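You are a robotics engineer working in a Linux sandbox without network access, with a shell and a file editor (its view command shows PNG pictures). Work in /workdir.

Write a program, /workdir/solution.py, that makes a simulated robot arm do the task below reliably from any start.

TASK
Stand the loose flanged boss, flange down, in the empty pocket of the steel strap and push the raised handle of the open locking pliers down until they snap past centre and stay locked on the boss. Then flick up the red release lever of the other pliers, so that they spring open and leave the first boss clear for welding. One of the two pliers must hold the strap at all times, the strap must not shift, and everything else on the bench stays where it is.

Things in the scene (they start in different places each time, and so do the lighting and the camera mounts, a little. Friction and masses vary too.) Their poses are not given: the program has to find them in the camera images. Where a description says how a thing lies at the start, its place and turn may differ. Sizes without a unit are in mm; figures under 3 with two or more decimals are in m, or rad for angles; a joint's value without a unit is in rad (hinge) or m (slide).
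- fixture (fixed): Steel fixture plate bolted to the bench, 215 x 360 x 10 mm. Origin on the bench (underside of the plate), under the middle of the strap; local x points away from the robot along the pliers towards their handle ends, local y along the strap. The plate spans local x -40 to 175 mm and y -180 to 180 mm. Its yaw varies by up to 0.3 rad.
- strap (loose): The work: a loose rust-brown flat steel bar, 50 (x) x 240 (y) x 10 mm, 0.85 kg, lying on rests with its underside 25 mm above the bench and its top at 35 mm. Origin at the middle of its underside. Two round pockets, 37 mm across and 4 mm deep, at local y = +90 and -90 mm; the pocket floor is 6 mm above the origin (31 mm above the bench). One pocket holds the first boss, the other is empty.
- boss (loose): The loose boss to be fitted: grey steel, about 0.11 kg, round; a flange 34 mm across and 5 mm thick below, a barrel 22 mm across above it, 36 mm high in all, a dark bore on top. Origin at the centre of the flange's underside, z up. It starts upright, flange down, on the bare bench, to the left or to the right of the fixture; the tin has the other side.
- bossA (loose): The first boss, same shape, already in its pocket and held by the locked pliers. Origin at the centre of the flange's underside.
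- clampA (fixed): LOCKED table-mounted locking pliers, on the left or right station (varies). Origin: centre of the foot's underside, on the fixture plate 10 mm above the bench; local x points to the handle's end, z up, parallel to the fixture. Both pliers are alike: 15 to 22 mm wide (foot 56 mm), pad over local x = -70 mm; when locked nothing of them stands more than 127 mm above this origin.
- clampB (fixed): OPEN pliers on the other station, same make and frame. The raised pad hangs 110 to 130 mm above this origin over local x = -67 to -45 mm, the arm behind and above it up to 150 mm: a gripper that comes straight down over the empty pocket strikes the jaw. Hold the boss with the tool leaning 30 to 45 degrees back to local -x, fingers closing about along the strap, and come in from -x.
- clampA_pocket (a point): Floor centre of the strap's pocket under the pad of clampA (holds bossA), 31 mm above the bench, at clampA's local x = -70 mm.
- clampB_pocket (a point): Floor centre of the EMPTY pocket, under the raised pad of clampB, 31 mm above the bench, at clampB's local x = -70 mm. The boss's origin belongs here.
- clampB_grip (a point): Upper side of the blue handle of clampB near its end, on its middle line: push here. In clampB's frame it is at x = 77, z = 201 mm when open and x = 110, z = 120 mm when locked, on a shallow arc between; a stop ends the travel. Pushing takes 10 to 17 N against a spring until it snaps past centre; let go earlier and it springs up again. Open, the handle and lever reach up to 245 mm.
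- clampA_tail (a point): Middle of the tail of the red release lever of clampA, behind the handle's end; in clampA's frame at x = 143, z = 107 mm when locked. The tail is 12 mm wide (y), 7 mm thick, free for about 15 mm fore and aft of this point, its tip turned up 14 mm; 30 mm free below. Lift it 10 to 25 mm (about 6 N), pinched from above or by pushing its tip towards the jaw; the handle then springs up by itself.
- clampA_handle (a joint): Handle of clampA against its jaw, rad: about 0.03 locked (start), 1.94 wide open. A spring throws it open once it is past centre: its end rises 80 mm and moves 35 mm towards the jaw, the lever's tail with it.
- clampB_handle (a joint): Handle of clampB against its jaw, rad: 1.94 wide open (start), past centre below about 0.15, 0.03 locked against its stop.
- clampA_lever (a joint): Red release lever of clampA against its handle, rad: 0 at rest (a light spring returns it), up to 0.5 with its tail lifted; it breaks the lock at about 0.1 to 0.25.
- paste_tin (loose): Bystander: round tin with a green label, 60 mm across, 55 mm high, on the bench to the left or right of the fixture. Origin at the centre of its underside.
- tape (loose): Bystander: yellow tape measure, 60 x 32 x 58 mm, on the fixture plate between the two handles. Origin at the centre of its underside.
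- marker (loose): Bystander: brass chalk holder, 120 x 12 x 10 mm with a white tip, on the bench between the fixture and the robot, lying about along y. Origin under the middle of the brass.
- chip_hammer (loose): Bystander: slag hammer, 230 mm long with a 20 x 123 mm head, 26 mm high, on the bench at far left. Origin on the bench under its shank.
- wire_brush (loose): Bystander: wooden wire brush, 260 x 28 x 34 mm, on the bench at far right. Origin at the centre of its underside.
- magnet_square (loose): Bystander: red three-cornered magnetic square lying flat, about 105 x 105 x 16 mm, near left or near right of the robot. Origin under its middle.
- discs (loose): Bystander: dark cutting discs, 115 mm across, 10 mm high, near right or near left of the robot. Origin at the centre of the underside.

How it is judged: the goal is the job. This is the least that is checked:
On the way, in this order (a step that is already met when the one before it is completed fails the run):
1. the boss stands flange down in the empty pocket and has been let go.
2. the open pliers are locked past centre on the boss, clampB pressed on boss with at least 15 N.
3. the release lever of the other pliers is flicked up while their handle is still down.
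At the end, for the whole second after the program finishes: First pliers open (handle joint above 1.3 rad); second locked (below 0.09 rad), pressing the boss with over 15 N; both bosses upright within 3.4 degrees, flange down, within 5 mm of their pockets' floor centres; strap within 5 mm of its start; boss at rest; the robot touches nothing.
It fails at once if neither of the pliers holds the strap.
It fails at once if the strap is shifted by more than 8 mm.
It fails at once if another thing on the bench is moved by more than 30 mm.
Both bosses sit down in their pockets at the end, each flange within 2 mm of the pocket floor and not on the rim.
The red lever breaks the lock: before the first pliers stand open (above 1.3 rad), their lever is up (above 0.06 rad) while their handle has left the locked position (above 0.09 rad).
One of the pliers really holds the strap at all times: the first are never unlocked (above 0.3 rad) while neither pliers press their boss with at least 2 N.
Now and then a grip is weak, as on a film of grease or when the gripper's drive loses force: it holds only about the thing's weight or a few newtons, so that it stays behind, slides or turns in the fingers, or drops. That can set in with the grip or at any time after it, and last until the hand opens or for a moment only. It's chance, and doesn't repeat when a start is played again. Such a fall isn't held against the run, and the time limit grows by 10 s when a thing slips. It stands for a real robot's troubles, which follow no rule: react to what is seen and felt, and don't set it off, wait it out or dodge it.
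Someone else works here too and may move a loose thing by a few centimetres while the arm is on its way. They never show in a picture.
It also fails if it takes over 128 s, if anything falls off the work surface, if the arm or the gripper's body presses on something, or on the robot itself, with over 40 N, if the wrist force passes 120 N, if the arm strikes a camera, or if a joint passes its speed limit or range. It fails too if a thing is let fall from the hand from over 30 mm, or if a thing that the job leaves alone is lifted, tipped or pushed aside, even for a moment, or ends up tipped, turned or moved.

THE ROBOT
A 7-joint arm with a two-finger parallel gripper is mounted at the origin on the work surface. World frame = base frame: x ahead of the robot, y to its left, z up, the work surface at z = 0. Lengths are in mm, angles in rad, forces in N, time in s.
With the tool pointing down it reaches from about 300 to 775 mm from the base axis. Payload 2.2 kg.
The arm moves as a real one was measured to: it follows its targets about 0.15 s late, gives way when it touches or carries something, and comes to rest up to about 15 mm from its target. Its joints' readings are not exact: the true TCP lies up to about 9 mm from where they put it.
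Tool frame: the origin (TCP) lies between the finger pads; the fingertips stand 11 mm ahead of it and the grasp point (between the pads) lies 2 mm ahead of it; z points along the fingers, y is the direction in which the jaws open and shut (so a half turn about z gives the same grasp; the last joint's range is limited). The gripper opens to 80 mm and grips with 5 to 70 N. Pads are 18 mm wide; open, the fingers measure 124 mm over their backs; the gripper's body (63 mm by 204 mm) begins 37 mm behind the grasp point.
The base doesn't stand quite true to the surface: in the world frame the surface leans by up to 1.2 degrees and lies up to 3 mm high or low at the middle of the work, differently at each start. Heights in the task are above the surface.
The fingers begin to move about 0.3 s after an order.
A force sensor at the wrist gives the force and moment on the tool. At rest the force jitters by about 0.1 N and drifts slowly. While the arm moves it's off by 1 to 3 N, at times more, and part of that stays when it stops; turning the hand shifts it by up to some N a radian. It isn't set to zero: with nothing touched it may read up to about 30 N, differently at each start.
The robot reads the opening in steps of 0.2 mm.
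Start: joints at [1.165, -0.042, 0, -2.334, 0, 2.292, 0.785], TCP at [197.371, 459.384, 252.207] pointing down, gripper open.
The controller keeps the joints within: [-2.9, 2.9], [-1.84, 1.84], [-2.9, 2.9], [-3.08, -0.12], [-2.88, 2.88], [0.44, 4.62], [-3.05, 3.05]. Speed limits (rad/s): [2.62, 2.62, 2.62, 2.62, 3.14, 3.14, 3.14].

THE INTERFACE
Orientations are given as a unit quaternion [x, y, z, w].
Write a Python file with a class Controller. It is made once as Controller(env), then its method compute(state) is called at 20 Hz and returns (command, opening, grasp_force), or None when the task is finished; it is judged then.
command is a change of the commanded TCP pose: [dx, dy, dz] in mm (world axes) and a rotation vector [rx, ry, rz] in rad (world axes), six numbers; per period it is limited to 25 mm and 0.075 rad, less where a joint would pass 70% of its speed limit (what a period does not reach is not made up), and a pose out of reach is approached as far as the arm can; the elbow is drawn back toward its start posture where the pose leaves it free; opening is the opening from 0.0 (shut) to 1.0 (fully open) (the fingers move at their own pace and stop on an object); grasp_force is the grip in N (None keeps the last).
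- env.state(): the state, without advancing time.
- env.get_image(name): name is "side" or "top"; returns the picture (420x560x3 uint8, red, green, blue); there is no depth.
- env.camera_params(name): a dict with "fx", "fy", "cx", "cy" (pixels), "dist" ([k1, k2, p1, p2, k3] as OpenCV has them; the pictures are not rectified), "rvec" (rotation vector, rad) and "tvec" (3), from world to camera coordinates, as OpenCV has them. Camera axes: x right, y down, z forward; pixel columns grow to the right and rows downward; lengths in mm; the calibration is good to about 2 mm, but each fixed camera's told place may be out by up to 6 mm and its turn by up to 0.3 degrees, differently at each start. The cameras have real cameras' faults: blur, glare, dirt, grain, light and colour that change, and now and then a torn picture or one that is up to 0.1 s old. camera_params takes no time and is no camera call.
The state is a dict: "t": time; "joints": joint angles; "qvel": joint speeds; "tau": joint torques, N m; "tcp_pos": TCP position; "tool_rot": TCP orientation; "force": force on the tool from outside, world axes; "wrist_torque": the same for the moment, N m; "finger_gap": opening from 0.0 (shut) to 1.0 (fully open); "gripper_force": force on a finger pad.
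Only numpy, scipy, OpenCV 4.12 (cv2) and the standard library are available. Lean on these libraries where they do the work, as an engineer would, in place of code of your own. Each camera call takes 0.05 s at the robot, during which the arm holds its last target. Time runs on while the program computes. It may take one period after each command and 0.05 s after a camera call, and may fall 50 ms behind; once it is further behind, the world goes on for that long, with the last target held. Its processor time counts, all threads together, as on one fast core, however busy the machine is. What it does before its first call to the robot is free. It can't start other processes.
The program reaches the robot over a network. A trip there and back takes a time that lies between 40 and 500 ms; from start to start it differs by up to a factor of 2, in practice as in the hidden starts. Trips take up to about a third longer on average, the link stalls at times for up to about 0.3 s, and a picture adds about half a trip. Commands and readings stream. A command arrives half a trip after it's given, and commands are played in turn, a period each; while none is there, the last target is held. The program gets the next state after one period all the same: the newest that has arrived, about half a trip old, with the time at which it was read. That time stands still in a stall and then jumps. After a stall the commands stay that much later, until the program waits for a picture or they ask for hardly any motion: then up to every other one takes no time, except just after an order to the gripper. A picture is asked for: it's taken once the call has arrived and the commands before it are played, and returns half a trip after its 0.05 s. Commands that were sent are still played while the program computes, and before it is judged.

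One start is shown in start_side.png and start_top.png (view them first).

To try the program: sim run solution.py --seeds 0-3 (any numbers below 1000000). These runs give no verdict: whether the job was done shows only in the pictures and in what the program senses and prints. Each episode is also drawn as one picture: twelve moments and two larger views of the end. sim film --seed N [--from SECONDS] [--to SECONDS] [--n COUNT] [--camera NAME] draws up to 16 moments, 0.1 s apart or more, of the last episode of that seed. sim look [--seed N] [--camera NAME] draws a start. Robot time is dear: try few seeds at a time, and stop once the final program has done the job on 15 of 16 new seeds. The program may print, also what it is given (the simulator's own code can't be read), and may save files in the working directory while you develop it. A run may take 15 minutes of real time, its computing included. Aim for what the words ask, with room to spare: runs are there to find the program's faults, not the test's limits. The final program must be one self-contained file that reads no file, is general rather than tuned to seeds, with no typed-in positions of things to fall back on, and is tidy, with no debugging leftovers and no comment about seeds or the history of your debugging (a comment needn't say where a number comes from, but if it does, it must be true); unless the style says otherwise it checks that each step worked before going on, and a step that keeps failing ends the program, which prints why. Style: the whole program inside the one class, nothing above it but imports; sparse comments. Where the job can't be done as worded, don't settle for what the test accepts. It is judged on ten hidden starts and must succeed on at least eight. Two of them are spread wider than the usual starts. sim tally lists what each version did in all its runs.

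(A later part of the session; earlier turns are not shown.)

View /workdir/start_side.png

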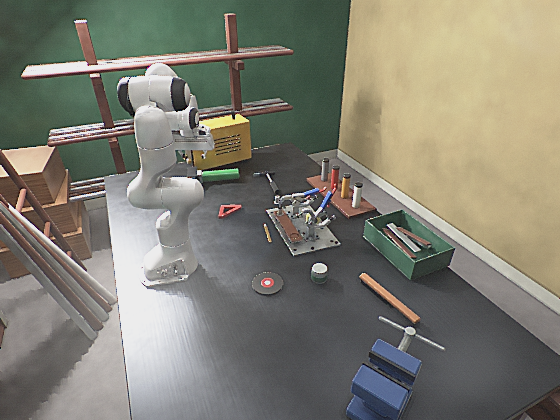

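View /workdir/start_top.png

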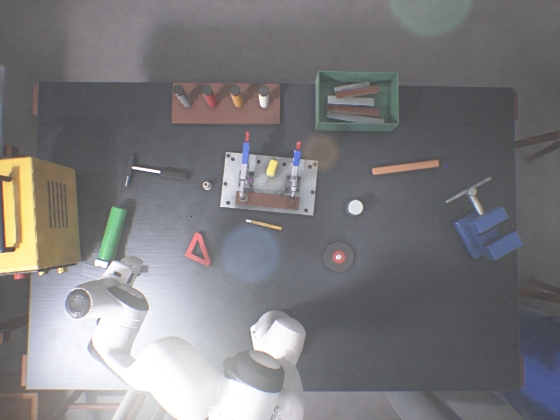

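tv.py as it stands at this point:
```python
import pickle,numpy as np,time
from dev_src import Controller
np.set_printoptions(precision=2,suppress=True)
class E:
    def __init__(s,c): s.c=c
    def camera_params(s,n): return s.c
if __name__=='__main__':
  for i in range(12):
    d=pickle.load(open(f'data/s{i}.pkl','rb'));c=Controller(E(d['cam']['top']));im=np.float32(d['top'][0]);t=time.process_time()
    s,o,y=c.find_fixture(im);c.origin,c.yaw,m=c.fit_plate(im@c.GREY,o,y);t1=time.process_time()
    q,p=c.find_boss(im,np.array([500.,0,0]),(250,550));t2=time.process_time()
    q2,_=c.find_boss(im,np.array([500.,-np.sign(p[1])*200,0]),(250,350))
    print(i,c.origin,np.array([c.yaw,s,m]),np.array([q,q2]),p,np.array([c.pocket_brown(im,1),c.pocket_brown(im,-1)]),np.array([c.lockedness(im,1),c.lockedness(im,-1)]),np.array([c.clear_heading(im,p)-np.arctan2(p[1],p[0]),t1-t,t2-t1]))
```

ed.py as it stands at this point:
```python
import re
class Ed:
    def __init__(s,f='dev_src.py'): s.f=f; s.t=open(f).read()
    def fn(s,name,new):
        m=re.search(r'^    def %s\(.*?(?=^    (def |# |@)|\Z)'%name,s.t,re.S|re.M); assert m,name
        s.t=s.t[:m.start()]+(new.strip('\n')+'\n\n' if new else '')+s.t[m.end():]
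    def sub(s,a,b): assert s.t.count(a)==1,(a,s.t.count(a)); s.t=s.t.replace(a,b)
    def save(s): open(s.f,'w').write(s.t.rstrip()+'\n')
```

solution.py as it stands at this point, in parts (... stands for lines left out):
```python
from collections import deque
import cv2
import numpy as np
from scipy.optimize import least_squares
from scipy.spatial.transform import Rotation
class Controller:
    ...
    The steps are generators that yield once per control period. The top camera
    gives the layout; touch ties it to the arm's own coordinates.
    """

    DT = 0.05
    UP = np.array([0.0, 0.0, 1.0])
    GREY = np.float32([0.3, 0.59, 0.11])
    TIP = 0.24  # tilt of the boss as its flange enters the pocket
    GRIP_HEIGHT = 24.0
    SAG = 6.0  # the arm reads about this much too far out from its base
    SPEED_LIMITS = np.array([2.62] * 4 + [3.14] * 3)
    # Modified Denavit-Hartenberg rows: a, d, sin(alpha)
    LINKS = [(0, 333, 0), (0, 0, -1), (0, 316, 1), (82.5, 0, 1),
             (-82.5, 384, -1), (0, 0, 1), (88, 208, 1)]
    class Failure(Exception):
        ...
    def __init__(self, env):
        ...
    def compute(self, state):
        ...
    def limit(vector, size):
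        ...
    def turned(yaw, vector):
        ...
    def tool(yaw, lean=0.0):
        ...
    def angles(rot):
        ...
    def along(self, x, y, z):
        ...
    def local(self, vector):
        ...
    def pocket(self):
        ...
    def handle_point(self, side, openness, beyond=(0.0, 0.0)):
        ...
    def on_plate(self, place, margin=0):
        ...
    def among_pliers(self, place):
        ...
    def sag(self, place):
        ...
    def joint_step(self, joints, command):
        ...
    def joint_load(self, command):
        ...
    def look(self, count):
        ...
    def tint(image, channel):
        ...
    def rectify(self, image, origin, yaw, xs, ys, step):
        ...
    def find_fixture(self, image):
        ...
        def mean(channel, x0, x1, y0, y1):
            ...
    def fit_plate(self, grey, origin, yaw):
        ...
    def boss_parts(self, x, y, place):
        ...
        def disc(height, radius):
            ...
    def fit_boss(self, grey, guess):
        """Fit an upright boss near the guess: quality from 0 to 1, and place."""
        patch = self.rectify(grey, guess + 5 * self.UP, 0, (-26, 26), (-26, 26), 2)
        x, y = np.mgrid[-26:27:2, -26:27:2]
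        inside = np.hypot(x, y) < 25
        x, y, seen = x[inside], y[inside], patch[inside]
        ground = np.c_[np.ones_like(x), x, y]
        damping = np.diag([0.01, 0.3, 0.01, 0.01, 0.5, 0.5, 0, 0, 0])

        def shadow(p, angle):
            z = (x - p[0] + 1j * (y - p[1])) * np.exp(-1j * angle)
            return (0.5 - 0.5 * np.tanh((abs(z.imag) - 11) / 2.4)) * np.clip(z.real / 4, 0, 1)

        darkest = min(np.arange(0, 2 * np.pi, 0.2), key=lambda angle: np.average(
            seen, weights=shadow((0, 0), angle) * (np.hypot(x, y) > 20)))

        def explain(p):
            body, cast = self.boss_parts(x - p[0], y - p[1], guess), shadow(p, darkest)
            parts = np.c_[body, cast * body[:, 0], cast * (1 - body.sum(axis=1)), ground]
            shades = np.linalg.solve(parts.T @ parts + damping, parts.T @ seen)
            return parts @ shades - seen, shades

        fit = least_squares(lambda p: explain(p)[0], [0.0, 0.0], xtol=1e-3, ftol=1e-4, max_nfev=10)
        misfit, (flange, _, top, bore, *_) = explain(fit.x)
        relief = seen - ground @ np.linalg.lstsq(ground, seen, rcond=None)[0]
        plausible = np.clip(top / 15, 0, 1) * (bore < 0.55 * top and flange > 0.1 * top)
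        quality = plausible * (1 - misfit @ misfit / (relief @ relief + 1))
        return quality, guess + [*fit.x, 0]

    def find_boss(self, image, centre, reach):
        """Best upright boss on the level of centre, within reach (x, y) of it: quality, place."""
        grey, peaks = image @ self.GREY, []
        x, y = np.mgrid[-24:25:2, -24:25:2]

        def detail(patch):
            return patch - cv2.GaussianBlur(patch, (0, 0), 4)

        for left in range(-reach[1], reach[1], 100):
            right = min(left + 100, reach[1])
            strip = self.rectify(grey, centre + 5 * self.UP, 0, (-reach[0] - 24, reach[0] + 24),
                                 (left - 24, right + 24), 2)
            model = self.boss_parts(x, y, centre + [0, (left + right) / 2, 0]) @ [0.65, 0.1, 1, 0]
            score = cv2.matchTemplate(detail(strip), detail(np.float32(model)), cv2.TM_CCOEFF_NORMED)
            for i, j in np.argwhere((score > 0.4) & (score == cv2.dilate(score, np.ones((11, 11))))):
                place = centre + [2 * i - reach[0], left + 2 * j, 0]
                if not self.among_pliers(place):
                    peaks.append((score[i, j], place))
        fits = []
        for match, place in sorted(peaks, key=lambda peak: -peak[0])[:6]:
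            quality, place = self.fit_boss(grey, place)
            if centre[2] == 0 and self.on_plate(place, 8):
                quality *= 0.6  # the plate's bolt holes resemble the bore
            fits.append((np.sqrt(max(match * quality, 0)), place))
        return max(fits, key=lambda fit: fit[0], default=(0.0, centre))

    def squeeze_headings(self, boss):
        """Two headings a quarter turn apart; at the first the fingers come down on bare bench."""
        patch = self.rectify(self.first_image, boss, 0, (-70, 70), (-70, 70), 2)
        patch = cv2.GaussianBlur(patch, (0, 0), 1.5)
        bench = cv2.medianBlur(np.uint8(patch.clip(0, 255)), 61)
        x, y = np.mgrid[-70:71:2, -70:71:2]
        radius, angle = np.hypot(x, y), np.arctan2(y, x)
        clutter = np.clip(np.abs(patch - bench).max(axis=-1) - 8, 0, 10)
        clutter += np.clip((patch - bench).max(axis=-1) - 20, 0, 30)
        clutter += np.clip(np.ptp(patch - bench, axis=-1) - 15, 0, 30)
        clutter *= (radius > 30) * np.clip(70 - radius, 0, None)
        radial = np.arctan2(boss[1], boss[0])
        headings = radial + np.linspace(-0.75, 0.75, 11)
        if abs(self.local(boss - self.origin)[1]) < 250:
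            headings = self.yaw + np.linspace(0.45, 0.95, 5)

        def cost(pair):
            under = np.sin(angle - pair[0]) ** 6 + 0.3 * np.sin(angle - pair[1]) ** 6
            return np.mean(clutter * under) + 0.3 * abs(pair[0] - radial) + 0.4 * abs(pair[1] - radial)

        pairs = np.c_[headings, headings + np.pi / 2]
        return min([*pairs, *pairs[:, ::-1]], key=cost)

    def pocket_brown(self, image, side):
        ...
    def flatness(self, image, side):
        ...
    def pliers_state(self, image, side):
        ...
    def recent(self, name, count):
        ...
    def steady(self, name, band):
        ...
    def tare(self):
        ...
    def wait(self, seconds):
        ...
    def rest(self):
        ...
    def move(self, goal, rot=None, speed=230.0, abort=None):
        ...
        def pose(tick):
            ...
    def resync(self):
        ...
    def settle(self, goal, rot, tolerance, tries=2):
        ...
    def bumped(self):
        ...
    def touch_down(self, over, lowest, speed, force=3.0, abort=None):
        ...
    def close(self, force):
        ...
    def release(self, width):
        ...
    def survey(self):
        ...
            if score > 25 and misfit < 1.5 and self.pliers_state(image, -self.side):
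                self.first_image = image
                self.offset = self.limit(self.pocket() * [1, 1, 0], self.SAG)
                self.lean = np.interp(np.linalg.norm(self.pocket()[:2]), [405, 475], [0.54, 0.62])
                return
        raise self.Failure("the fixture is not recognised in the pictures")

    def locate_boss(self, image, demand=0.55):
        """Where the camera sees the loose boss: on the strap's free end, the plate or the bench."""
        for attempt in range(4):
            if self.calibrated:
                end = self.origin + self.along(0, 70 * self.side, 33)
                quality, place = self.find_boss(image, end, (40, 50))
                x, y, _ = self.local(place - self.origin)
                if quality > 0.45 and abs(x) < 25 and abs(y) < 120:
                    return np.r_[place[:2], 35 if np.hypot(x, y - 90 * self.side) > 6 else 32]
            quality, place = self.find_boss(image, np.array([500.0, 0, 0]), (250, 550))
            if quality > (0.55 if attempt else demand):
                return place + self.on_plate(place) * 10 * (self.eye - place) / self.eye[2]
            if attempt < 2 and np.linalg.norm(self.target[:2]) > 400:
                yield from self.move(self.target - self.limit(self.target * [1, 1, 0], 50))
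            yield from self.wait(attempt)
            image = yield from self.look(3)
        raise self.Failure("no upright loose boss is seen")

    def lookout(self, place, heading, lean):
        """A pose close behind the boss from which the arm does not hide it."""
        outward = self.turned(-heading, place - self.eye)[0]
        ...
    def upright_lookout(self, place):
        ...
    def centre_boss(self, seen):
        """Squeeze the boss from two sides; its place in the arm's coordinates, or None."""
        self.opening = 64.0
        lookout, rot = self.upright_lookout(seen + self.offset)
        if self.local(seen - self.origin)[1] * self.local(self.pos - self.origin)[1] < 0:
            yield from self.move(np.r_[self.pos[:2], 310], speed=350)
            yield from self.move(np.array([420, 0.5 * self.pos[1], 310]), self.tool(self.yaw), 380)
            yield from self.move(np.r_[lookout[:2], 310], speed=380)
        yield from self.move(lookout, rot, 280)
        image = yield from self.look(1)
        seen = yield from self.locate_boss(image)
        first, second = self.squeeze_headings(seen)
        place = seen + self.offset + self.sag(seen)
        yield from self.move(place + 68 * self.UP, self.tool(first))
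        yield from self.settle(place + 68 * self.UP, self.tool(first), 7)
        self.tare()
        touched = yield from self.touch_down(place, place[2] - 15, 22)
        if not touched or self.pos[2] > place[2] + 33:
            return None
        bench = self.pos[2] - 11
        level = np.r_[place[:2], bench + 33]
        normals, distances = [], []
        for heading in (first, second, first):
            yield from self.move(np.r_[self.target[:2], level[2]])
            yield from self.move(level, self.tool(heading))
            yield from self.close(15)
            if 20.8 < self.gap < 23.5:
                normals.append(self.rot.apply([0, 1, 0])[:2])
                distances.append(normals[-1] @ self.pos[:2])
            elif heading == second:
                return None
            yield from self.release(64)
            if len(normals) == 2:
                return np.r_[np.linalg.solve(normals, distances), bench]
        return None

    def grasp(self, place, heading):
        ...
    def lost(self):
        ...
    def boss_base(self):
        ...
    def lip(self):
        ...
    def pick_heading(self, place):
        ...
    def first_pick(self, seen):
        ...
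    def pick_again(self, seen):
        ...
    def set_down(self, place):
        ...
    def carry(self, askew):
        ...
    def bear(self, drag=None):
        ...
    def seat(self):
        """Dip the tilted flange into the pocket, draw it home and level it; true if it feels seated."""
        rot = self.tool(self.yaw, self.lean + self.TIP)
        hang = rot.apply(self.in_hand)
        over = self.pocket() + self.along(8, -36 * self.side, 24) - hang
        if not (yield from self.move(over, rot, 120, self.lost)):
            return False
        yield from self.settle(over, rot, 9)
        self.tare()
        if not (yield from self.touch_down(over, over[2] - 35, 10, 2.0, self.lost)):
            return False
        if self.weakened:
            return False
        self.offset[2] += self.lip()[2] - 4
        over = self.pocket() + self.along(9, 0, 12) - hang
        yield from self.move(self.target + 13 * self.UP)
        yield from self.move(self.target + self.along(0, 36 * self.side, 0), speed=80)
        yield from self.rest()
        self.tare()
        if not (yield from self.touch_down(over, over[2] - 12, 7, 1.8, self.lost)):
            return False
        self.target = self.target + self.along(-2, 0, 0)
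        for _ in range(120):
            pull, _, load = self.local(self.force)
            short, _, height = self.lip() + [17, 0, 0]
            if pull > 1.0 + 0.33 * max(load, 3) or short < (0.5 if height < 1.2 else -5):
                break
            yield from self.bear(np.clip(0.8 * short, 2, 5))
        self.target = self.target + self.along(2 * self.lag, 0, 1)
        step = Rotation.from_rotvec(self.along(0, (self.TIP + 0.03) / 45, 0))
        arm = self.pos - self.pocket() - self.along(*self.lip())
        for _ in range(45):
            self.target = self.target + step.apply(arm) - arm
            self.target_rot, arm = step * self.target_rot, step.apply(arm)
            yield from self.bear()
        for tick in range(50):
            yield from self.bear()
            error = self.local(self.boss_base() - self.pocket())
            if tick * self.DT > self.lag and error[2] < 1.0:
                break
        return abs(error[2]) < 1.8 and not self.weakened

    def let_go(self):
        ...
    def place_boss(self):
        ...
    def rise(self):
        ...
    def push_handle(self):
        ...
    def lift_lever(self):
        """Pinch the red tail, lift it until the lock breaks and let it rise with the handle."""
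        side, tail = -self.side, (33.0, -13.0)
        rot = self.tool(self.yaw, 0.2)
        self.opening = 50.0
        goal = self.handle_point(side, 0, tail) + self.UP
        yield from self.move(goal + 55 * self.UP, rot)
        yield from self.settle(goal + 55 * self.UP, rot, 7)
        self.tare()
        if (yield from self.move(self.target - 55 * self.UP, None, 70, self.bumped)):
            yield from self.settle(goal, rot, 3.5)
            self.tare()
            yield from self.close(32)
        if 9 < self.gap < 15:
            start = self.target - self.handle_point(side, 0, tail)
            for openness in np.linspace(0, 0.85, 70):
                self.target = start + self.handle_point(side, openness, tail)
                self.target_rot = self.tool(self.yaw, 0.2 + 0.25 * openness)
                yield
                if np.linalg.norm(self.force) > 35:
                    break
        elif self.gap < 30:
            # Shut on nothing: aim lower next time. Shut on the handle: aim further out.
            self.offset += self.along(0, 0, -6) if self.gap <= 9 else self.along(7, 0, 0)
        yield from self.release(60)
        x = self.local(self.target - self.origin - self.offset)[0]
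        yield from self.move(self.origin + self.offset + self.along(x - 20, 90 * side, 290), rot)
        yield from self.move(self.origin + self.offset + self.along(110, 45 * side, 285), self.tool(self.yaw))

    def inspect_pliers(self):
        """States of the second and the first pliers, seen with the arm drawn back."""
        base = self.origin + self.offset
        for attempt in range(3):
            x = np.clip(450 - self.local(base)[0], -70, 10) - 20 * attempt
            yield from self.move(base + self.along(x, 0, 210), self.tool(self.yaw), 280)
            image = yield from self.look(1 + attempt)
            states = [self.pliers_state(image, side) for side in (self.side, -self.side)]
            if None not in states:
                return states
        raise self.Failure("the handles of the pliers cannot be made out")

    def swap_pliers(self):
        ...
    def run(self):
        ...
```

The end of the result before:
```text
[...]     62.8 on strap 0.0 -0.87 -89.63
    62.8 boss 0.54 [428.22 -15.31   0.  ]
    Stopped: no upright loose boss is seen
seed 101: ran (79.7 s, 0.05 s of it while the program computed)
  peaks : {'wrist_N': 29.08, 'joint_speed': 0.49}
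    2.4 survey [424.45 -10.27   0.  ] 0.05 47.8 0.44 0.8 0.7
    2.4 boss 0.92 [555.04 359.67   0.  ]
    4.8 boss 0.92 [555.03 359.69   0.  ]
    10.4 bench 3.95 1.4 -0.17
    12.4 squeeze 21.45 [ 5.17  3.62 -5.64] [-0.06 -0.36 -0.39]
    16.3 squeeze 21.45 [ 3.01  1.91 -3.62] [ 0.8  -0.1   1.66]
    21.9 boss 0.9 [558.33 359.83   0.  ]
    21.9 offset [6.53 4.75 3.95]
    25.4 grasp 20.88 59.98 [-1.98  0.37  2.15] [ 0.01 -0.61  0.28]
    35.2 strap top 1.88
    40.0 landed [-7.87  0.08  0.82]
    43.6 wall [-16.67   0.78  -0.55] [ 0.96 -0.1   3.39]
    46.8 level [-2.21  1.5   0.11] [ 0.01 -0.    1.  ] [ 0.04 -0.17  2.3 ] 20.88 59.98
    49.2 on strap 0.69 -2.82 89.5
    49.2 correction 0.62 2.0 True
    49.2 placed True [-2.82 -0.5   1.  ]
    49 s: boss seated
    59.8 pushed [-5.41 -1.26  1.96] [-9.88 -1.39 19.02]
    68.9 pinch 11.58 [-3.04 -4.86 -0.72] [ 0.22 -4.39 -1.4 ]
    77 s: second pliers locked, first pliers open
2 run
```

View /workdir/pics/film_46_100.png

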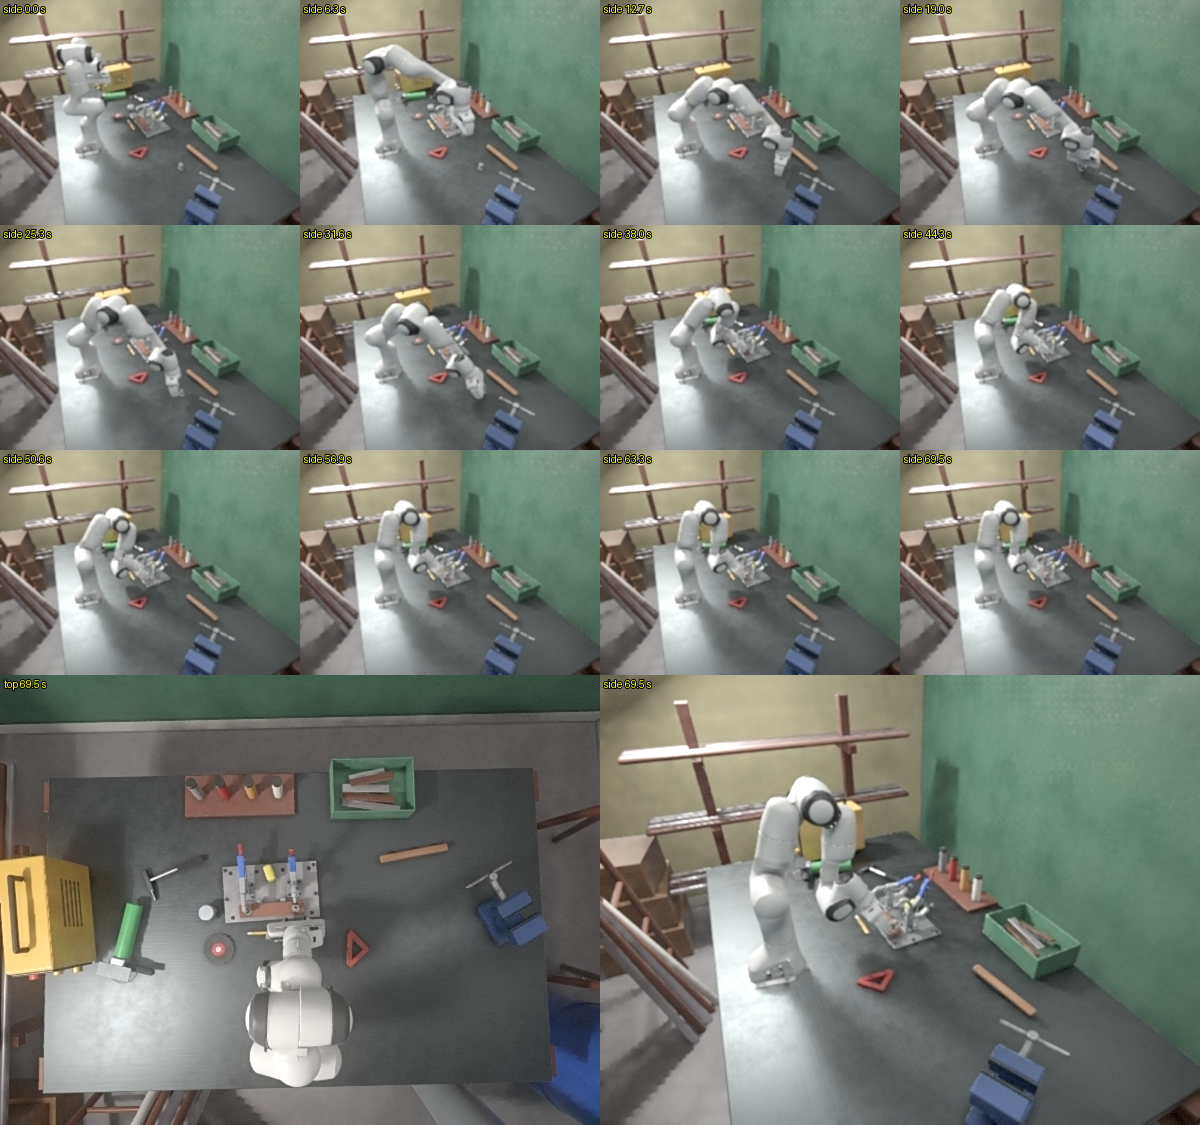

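```bash
cd /workdir; cat > t6.py <<'E'
from tv import *
import glob
R=[]
for f in sorted(glob.glob('data/run*.pkl')):
    d=pickle.load(open(f,'rb'));o=[]
    c=Controller(E(d['cam']));c.origin,c.yaw,c.side=d['origin'],d['yaw'],d['side']
    for G in([.3,.59,.11],[0,.4,.6],[-.4,.6,.8],[-.8,.8,1.]):
        c.GREY=np.float32(G)
        S=[c.find_boss(np.float32(i),c.origin+c.along(0,70*c.side,33),(40,50)) for t,i in d['I']];k=np.argmax([a[0]*(np.linalg.norm(a[1]-c.pocket())<12) for a in S])
        o+=[np.array([max(S[0][0],S[1][0]),S[k][0]]),c.local(S[k][1]-c.pocket())[:2].round(1),'|']
    print(f[8:-4],*o)
E
python3 t6.py
```

```text
0 [0. 0.] [  0. -20.] | [0. 0.] [  0. -20.] | [0. 0.] [  0. -20.] | [0. 0.] [  0. -20.] |
1 [0.   0.78] [-1.3 -0.9] | [0.   0.81] [-1.3 -1.1] | [0.   0.83] [-1.2 -1.3] | [0.   0.84] [-1.2 -1.4] |
10 [0.   0.81] [-1.1 -0. ] | [0.   0.84] [-1.3 -0.1] | [0.   0.87] [-1.4 -0.1] | [0.   0.87] [-1.5 -0.1] |
100 [0. 0.] [ 0. 20.] | [0. 0.] [ 0. 20.] | [0.   0.64] [-0.7  0.4] | [0.   0.66] [-0.7  0.4] |
101 [0.   0.69] [-2.8 -0.5] | [0.   0.71] [-3.4 -0.6] | [0.   0.71] [-3.5 -0.5] | [0.   0.73] [-3.5 -0.5] |
11 [0.   0.78] [-1.6 -0.5] | [0.   0.81] [-1.5 -0.3] | [0.   0.83] [-1.5 -0.2] | [0.   0.84] [-1.7  0. ] |
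12 [0.   0.77] [-3.6  0.7] | [0.36 0.81] [-3.5  0.6] | [0.34 0.84] [-3.4  0.5] | [0.   0.85] [-3.2  0.4] |
13 [0.4 0.7] [-2.  -0.8] | [0.   0.74] [-2.  -0.9] | [0.   0.77] [-2.  -0.9] | [0.   0.78] [-1.9 -0.9] |
14 [0.41 0.78] [-2.7  1. ] | [0.   0.81] [-2.6  1. ] | [0.   0.84] [-2.6  1. ] | [0.   0.85] [-2.6  1.1] |
2 [0.  0.8] [-10.1  -1.3] | [0.   0.81] [-10.1  -0.7] | [0.   0.88] [-10.   -1.2] | [0.  0.9] [-10.   -1.1] |
20 [0.   0.61] [-3.4  0.1] | [0.   0.63] [-3.4  0.1] | [0.   0.67] [-3.4  0.1] | [0.  0.7] [-3.2  0.2] |
21 [0.   0.68] [-1.9 -0.2] | [0.   0.72] [-1.9 -0.2] | [0.   0.75] [-1.9 -0.2] | [0.   0.77] [-1.8 -0.2] |
22 [0.39 0.88] [-1.5  0.8] | [0.4  0.89] [-1.5  0.8] | [0.42 0.89] [-1.6  0.8] | [0.46 0.89] [-1.6  0.9] |
23 [0.   0.75] [-2.9 -0.1] | [0.   0.79] [-3.3 -0.2] | [0.   0.81] [-3.3 -0.2] | [0.   0.82] [-3.2 -0.2] |
24 [0.   0.79] [-0.1 -1.4] | [0.   0.83] [ 0.  -1.6] | [0.   0.85] [ 0.  -1.6] | [0.   0.86] [ 0.1 -1.7] |
25 [0.   0.79] [-0.5  0.5] | [0.   0.84] [-0.5  0.3] | [0.   0.87] [-0.4  0.2] | [0.   0.89] [-0.4  0.1] |
26 [0.48 0.82] [-0.9  1.8] | [0.29 0.87] [-1.2  1.5] | [0.   0.89] [-1.2  1.6] | [0.  0.9] [-1.2  1.6] |
27 [0.   0.77] [-2.2 -0.1] | [0.   0.79] [-2.1 -0.1] | [0.  0.8] [-2.1 -0.1] | [0.  0.8] [-2.1 -0. ] |
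3 [0.   0.86] [-6.6 -2.5] | [0.   0.89] [-6.6 -2.6] | [0.  0.9] [-6.6 -2.6] | [0.   0.91] [-6.6 -2.6] |
4 [0.  0.8] [-0.5  0.8] | [0.   0.85] [-0.5  0.5] | [0.   0.87] [-0.6  0.5] | [0.   0.89] [-0.6  0.5] |
5 [0.   0.78] [-2.4 -1.7] | [0.   0.82] [-2.4 -1.7] | [0.   0.85] [-2.5 -1.7] | [0.   0.87] [-2.5 -1.6] |
8 [0.   0.82] [-1.2  0.3] | [0.   0.84] [-1.2  0.4] | [0.   0.85] [-1.2  0.4] | [0.   0.85] [-1.3  0.4] |
```

```bash
cd /workdir; cat > e15.py <<'E'
from ed import Ed
e=Ed()
e.sub("    TIP = 0.24","    STEEL = np.float32([-0.8, 0.8, 1.0])  # like GREY on steel, but dark on the brown strap\n    TIP = 0.24")
e.sub("def find_boss(self, image, centre, reach):","def find_boss(self, grey, centre, reach):")
e.sub("        grey, peaks = image @ self.GREY, []\n","        peaks = []\n")
e.sub("flange > 0.1 * top","flange > -0.2 * top")
e.fn('locate_boss','''
    def locate_boss(self, image, demand=0.55):
        """Where the camera sees the loose boss; the arm backs away if it may be hiding it."""
        for attempt in range(4):
            quality, place = self.boss_on_strap(image) if self.calibrated else (0, None)
            if quality < 0.62:
                quality, place = max((quality, place), self.boss_on_bench(image), key=lambda fit: fit[0])
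            self.note("boss", quality, place)
            if quality > (0.52 if attempt else demand):
                return place
            if attempt < 2 and np.linalg.norm(self.target[:2]) > 400:
                yield from self.move(self.target - self.limit(self.target * [1, 1, 0], 50))
            yield from self.wait(attempt)
            image = yield from self.look(3)
        raise self.Failure("no upright loose boss is seen")
''')
e.sub('''    def squeeze_headings(''','''    def boss_on_bench(self, image):
        quality, place = self.find_boss(image @ self.GREY, np.array([500.0, 0, 0]), (250, 550))
        return quality, place + self.on_plate(place) * 10 * (self.eye - place) / self.eye[2]

    def boss_on_strap(self, image):
        free_end = self.origin + self.along(0, 70 * self.side, 33)
        quality, place = self.find_boss(image @ self.STEEL, free_end, (40, 50))
        x, y, _ = self.local(place - self.origin)
        height = 35 if np.hypot(x, y - 90 * self.side) > 6 else 32
        return quality * (abs(x) < 25 and abs(y) < 120), np.r_[place[:2], height]

    def squeeze_headings(''')
e.sub('''            pull, _, load = self.local(self.force)
            short, _, height = self.lip() + [17, 0, 0]
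            if pull > 1.0 + 0.33 * max(load, 3) or short < (0.5 if height < 1.2 else -5):
''','''            short, _, height = self.lip() + [18.5, 0, 0]
            if self.at_wall() or short < (0 if height < 1.2 else -4):
''')
e.sub("np.clip(0.8 * short, 2, 5)","np.clip(0.7 * short, 2, 5)")
e.sub('''    def bear(''','''    def at_wall(self):
        """The drag exceeds sliding friction; much more would turn the strap."""
        pull, _, load = self.local(self.force)
        return pull > 0.9 + 0.3 * max(load, 3)

    def bear(''')
e.sub('''        for tick in range(50):
            yield from self.bear()
            error = self.local(self.boss_base() - self.pocket())
            if tick * self.DT > self.lag and error[2] < 1.0:
                break
''','''        for _ in range(round(self.lag / self.DT) + 2):
            yield from self.bear()
        for _ in range(60):
            error = self.local(self.boss_base() - self.pocket())
            if error[2] < 1.4:
                break
            yield from self.bear(None if self.at_wall() else 2)
''')
e.sub('''        x = self.local(self.target - self.origin - self.offset)[0]
        yield from self.move(self.origin + self.offset + self.along(x - 20, 90 * side, 290), rot)
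        yield from self.move(self.origin + self.offset + self.along(110,''','''        base = self.origin + self.offset
        x = self.local(self.target - base)[0]
        yield from self.move(base + self.along(x - 20, 90 * side, 290), rot)
        yield from self.move(base + self.along(110,''')
e.save()
E
python3 e15.py; cat > t7.py <<'E'
from tv import *
import glob
for f in sorted(glob.glob('data/run*.pkl')):
    d=pickle.load(open(f,'rb'));c=Controller(E(d['cam']));c.origin,c.yaw,c.side=d['origin'],d['yaw'],d['side']
    I=[np.float32(i) for t,i in d['I']];q,p=c.boss_on_bench(I[0]);q2=c.find_boss(I[0]@c.GREY,np.array([500.,-np.sign(p[1])*200,0]),(250,350))[0]
    print(f[8:-4],np.array([q,q2]),np.array([c.boss_on_strap(i)[0] for i in I]))
E
python3 t7.py; grep -v 'self\.note(' dev_src.py > solution.py; sim run solution.py --seeds 100,104-108 | sed 's/(forces smoothed.*limit)//' | grep -v printed:
```

```text
0 [0.86 0.17] [0. 0. 0. 0. 0. 0. 0. 0.]
1 [0.91 0.36] [0.   0.   0.   0.   0.89 0.84 0.   0.  ]
10 [0.8 0. ] [0.   0.   0.   0.87 0.   0.  ]
100 [0.91 0.2 ] [0.   0.   0.   0.66 0.64 0.64 0.65 0.65]
101 [0.92 0.  ] [0.   0.   0.   0.73 0.   0.  ]
11 [0.68 0.44] [0.   0.   0.   0.   0.84 0.   0.  ]
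12 [0.88 0.47] [0.   0.   0.   0.85 0.   0.  ]
13 [0.89 0.49] [0.   0.   0.   0.78 0.   0.  ]
14 [0.93 0.42] [0.   0.   0.   0.85 0.   0.  ]
2 [0.93 0.23] [0.   0.   0.   0.9  0.66]
20 [0.83 0.  ] [0.  0.  0.  0.  0.7 0.  0. ]
21 [0.9  0.24] [0.   0.   0.   0.77 0.   0.  ]
22 [0.89 0.  ] [0.   0.   0.   0.89 0.   0.  ]
23 [0.76 0.  ] [0.   0.   0.   0.   0.82 0.   0.41]
24 [0.83 0.2 ] [0.   0.   0.   0.86 0.   0.  ]
25 [0.89 0.31] [0.   0.   0.   0.89 0.   0.  ]
26 [0.92 0.26] [0.   0.   0.   0.   0.47 0.9  0.   0.  ]
27 [0.92 0.14] [0.  0.  0.  0.  0.  0.8 0.  0. ]
3 [0.9  0.24] [0.   0.   0.   0.91 0.36 0.41]
4 [0.9 0. ] [0.   0.   0.   0.   0.85 0.56 0.73 0.89 0.   0.  ]
5 [0.88 0.13] [0.   0.   0.   0.87 0.87 0.   0.  ]
8 [0.95 0.19] [0.   0.   0.   0.   0.   0.85 0.   0.  ]
seed 100: ran (83.9 s, 0.17 s of it while the program computed)
  peaks : {'wrist_N': 27.5, 'joint_speed': 0.52}
    54 s: boss seated
    81 s: second pliers locked, first pliers open
seed 104: ran (80.05 s, 0.1 s of it while the program computed)
  peaks : {'wrist_N': 27.51, 'joint_speed': 0.51}
    50 s: boss seated
    77 s: second pliers locked, first pliers open
seed 105: ran (99.78 s, 0.21 s of it while the program computed)
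  peaks : {'wrist_N': 27.07, 'joint_speed': 0.59}; upsets: ['boss was moved 29 mm at 6.4 s']
    38 s: no firm grip, trying again
    68 s: boss seated
    97 s: second pliers locked, first pliers open
seed 106: ran (78.55 s, 0.14 s of it while the program computed)
  peaks : {'wrist_N': 28.18, 'joint_speed': 0.52}
    49 s: boss seated
    76 s: second pliers locked, first pliers open
seed 107: ran (75.34 s, 0.12 s of it while the program computed)
  peaks : {'wrist_N': 26.61, 'joint_speed': 0.52}
    45 s: boss seated
    73 s: second pliers locked, first pliers open
seed 108: ran (73.51 s, 0.15 s of it while the program computed)
  peaks : {'wrist_N': 26.65, 'joint_speed': 0.52}; upsets: ['boss was moved 27 mm at 2.6 s']
    44 s: boss seated
    71 s: second pliers locked, first pliers open
seed 100 drawn, picture: /workdir/pics/film_54_100.png
seed 104 drawn, picture: /workdir/pics/film_54_104.png
seed 105 drawn, picture: /workdir/pics/film_54_105.png
seed 106 drawn, picture: /workdir/pics/film_54_106.png
seed 107 drawn, picture: /workdir/pics/film_54_107.png
seed 108 drawn, picture: /workdir/pics/film_54_108.png
6 run
```

```bash
cd /workdir; sim run solution.py --seeds 109-119 | sed 's/(forces smoothed.*limit)//' | grep -v -e printed: -e drawn
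python3 - <<'E'
import cv2,glob,os
A=[];B=[]
for s in range(104,120):
    im=cv2.imread(max(glob.glob(f'pics/film_*_{s}.png'),key=os.path.getmtime))
    for L,c in((A,im[805:965,205:405]),(B,im[850:1010,810:1010])):
        c=cv2.resize(c,None,fx=2.4,fy=2.4,interpolation=cv2.INTER_CUBIC);cv2.putText(c,str(s),(5,22),0,.7,(0,255,255),2);L.append(c)
for n,L in(('z',A),('z2',B)):cv2.imwrite(n+'.png',cv2.vconcat([cv2.hconcat(L[j:j+4]) for j in range(0,16,4)]))
E
```

View /workdir/z.png

```text
seed 109: ran (76.18 s, 0.16 s of it while the program computed)
  peaks : {'wrist_N': 27.68, 'joint_speed': 0.52}
    46 s: boss seated
    74 s: second pliers locked, first pliers open
seed 110: ran (90.18 s, 0.17 s of it while the program computed)
  peaks : {'wrist_N': 30.95, 'joint_speed': 0.48}
    58 s: boss seated
    87 s: second pliers locked, first pliers open
seed 111: ran (75.35 s, 0.19 s of it while the program computed)
  peaks : {'wrist_N': 27.46, 'joint_speed': 0.54}
    45 s: boss seated
    73 s: second pliers locked, first pliers open
seed 112: ran (80.1 s, 0.23 s of it while the program computed)
  peaks : {'wrist_N': 28.28, 'joint_speed': 0.52}
    49 s: boss seated
    77 s: second pliers locked, first pliers open
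seed 113: ran (83.08 s, 0.18 s of it while the program computed)
  peaks : {'wrist_N': 28.13, 'joint_speed': 0.55}
    53 s: boss seated
    80 s: second pliers locked, first pliers open
seed 114: ran (78.83 s, 0.12 s of it while the program computed)
  peaks : {'wrist_N': 26.81, 'joint_speed': 0.56}
    50 s: boss seated
    76 s: second pliers locked, first pliers open
seed 115: ran (84.54 s, 0.12 s of it while the program computed)
  peaks : {'wrist_N': 28.04, 'joint_speed': 0.5}
    54 s: boss seated
    82 s: second pliers locked, first pliers open
seed 116: ran (76.83 s, 0.14 s of it while the program computed)
  peaks : {'wrist_N': 26.68, 'joint_speed': 0.47}
    48 s: boss seated
    74 s: second pliers locked, first pliers open
seed 117: ran (84.36 s, 0.18 s of it while the program computed)
  peaks : {'wrist_N': 27.57, 'joint_speed': 0.51}; upsets: ['boss was moved 29 mm at 3.1 s']
    53 s: boss seated
    82 s: second pliers locked, first pliers open
seed 118: ran (74.34 s, 0.17 s of it while the program computed)
  peaks : {'wrist_N': 26.03, 'joint_speed': 0.56}; upsets: ['boss was moved 15 mm at 2.9 s']
    46 s: boss seated
    72 s: second pliers locked, first pliers open
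seed 119: ran (81.47 s, 0.13 s of it while the program computed)
  peaks : {'wrist_N': 28.23, 'joint_speed': 0.51}; upsets: ['boss was moved 27 mm at 6.8 s']
    50 s: boss seated
    79 s: second pliers locked, first pliers open
11 run
```

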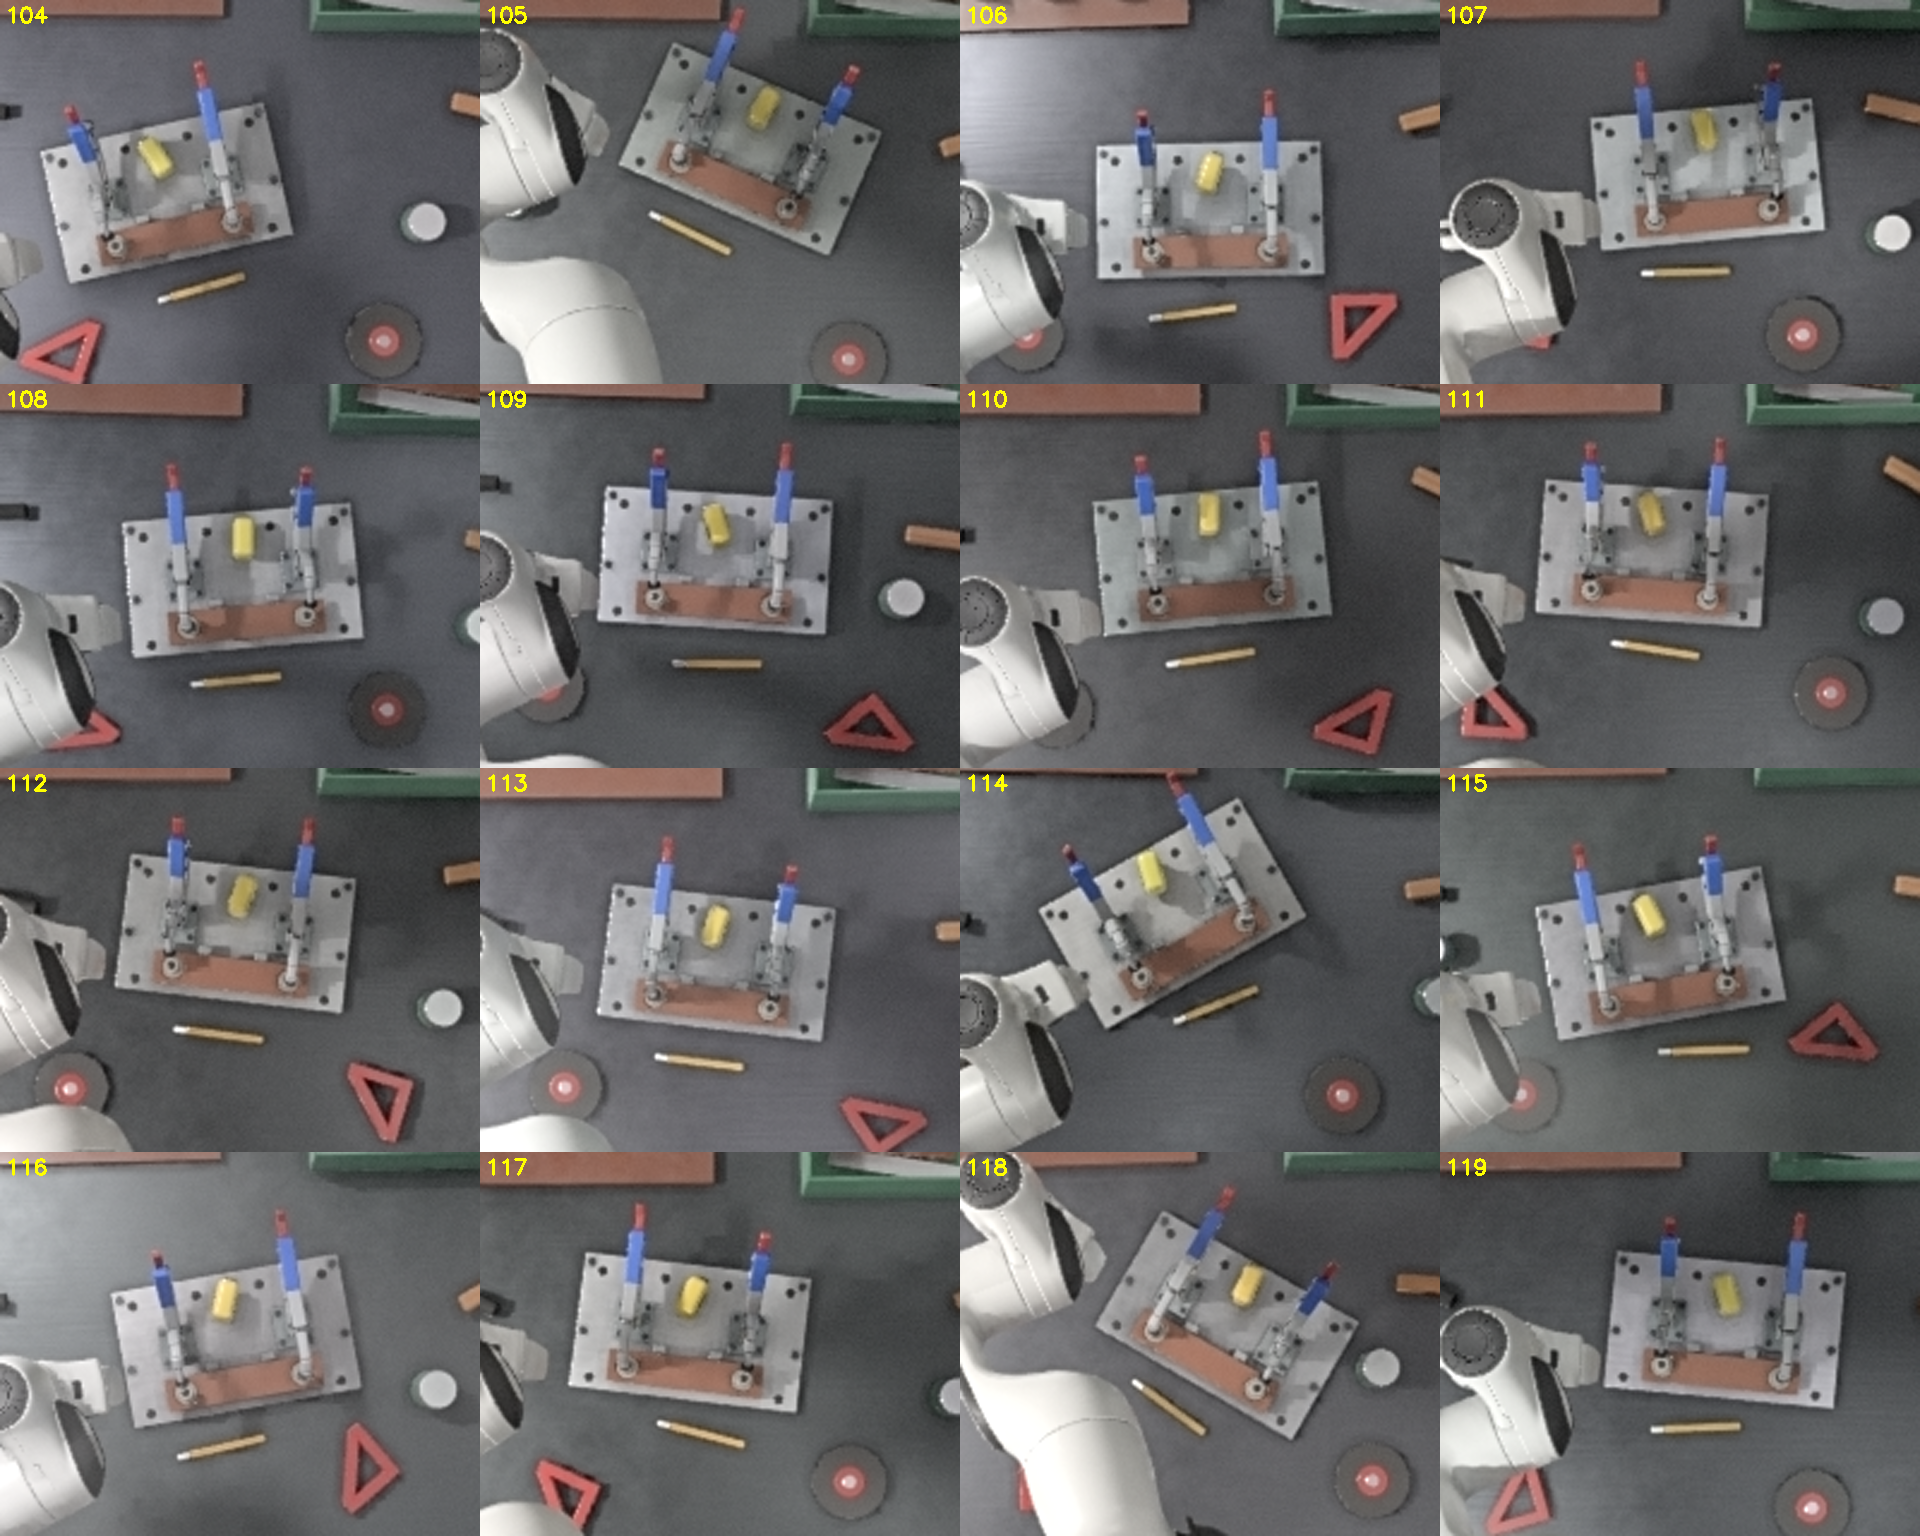

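```bash
cd /workdir; for s in $(seq 104 119); do sim film --seed $s --n 2 --camera top >/dev/null; done; python3 - <<'E'
import cv2,glob,os,numpy as np
L=[]
for s in range(104,120):
    im=cv2.imread(max(glob.glob(f'pics/part_*_{s}.png'),key=os.path.getmtime));h,w=im.shape[:2];W=h*4//3
    g=[np.float32(cv2.resize(im[:,k*W:(k+1)*W],(600,450)))[...,1] for k in(0,1)];g=[x/(cv2.GaussianBlur(x,(0,0),25)+10)*120 for x in g]
    c=cv2.resize(np.dstack([g[1],g[1],g[0]])[125:315,120:480].clip(0,255).astype('u1'),None,fx=1.35,fy=1.35,interpolation=cv2.INTER_CUBIC);cv2.putText(c,str(s),(5,22),0,.7,(0,255,255),2);L.append(c)
print(im.shape);cv2.imwrite('z.png',cv2.vconcat([cv2.hconcat(L[j:j+4]) for j in range(0,16,4)]))
E
sim tally | tail -25; grep -n -e '#' -e 'note' -e 'open(' solution.py; head -9 solution.py
```

View /workdir/z.png

```text
(450, 1200, 3)
versions 1-2: 13 runs
version 3, dev.py: 3 runs, on seeds 2-3; peak wrist force 42 N, highest fall 0 mm, largest shift of a thing to be left alone 9 mm
version 4, dev.py: 4 runs, on seeds 8-11; peak wrist force 111 N, highest fall 1 mm, largest shift of a thing to be left alone 4 mm
version 5, dev.py: 4 runs, on seeds 11-14; peak wrist force 11 N, highest fall 0 mm, largest shift of a thing to be left alone 0 mm
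version 6, dev.py: 1 runs, on seeds 14; peak wrist force 28 N, highest fall 0 mm, largest shift of a thing to be left alone 0 mm
version 7, dev.py: 3 runs, on seeds 11-13; peak wrist force 28 N, highest fall 0 mm, largest shift of a thing to be left alone 0 mm
version 8, dev.py: 4 runs, on seeds 0-1,4-5; peak wrist force 29 N, highest fall 11 mm, largest shift of a thing to be left alone 9 mm
version 9, dev.py: 2 runs, on seeds 4-5; peak wrist force 28 N, highest fall 3 mm, largest shift of a thing to be left alone 1 mm
version 10, dev.py: 4 runs, on seeds 20-23; peak wrist force 30 N, highest fall 0 mm, largest shift of a thing to be left alone 0 mm
version 11, dev.py: 4 runs, on seeds 24-27; peak wrist force 28 N, highest fall 0 mm, largest shift of a thing to be left alone 0 mm
version 12, solution.py: 4 runs, on seeds 100-103; peak wrist force 29 N, highest fall 0 mm, largest shift of a thing to be left alone 0 mm
version 13, dev.py: 2 runs, on seeds 100-101; peak wrist force 29 N, highest fall 0 mm, largest shift of a thing to be left alone 0 mm
version 14, solution.py as it stands: 17 runs, on seeds 100,104-119; peak wrist force 31 N, highest fall 4 mm, largest shift of a thing to be left alone 0 mm
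19:    STEEL = np.float32([-0.8, 0.8, 1.0])  # like GREY on steel, but dark on the brown strap
20:    TIP = 0.24  # tilt of the boss as its flange enters the pocket
22:    SAG = 6.0  # the arm reads about this much too far out from its base
24:    # Modified Denavit-Hartenberg rows: a, d, sin(alpha)
42:        self.offset = np.zeros(3)  # from the camera's coordinates to the arm's, at the pocket
71:    # Geometry
140:    # Vision
276:                quality *= 0.6  # the plate's bolt holes resemble the bore
335:    # Motion
432:    # The job
438:            # A picture takes about one and a half network trips.
684:            # Left partly over the pocket, the boss may stand tilted.
693:                # Even a boss that slipped is still midway between the fingers.
763:            # Shut on nothing: aim lower next time. Shut on the handle: aim further out.
from collections import deque

import cv2
import numpy as np
from scipy.optimize import least_squares
from scipy.spatial.transform import Rotation


class Controller:
```

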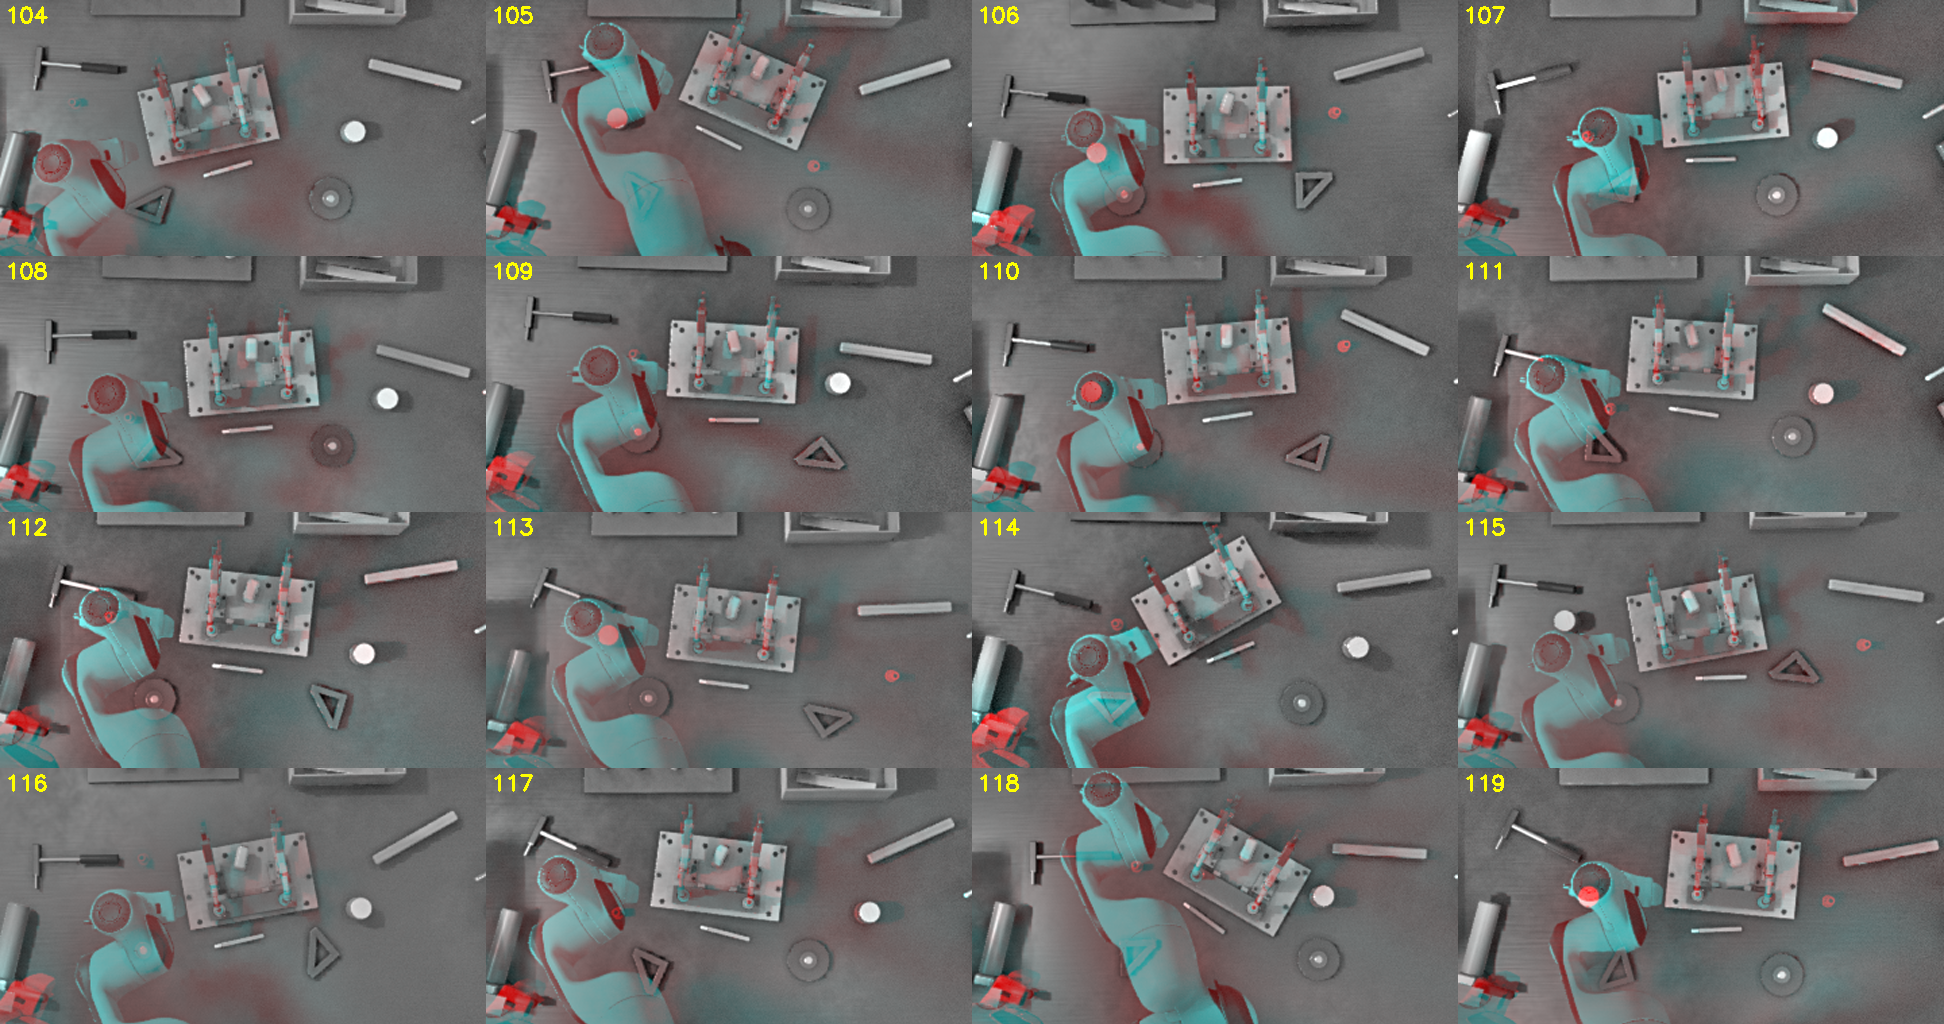

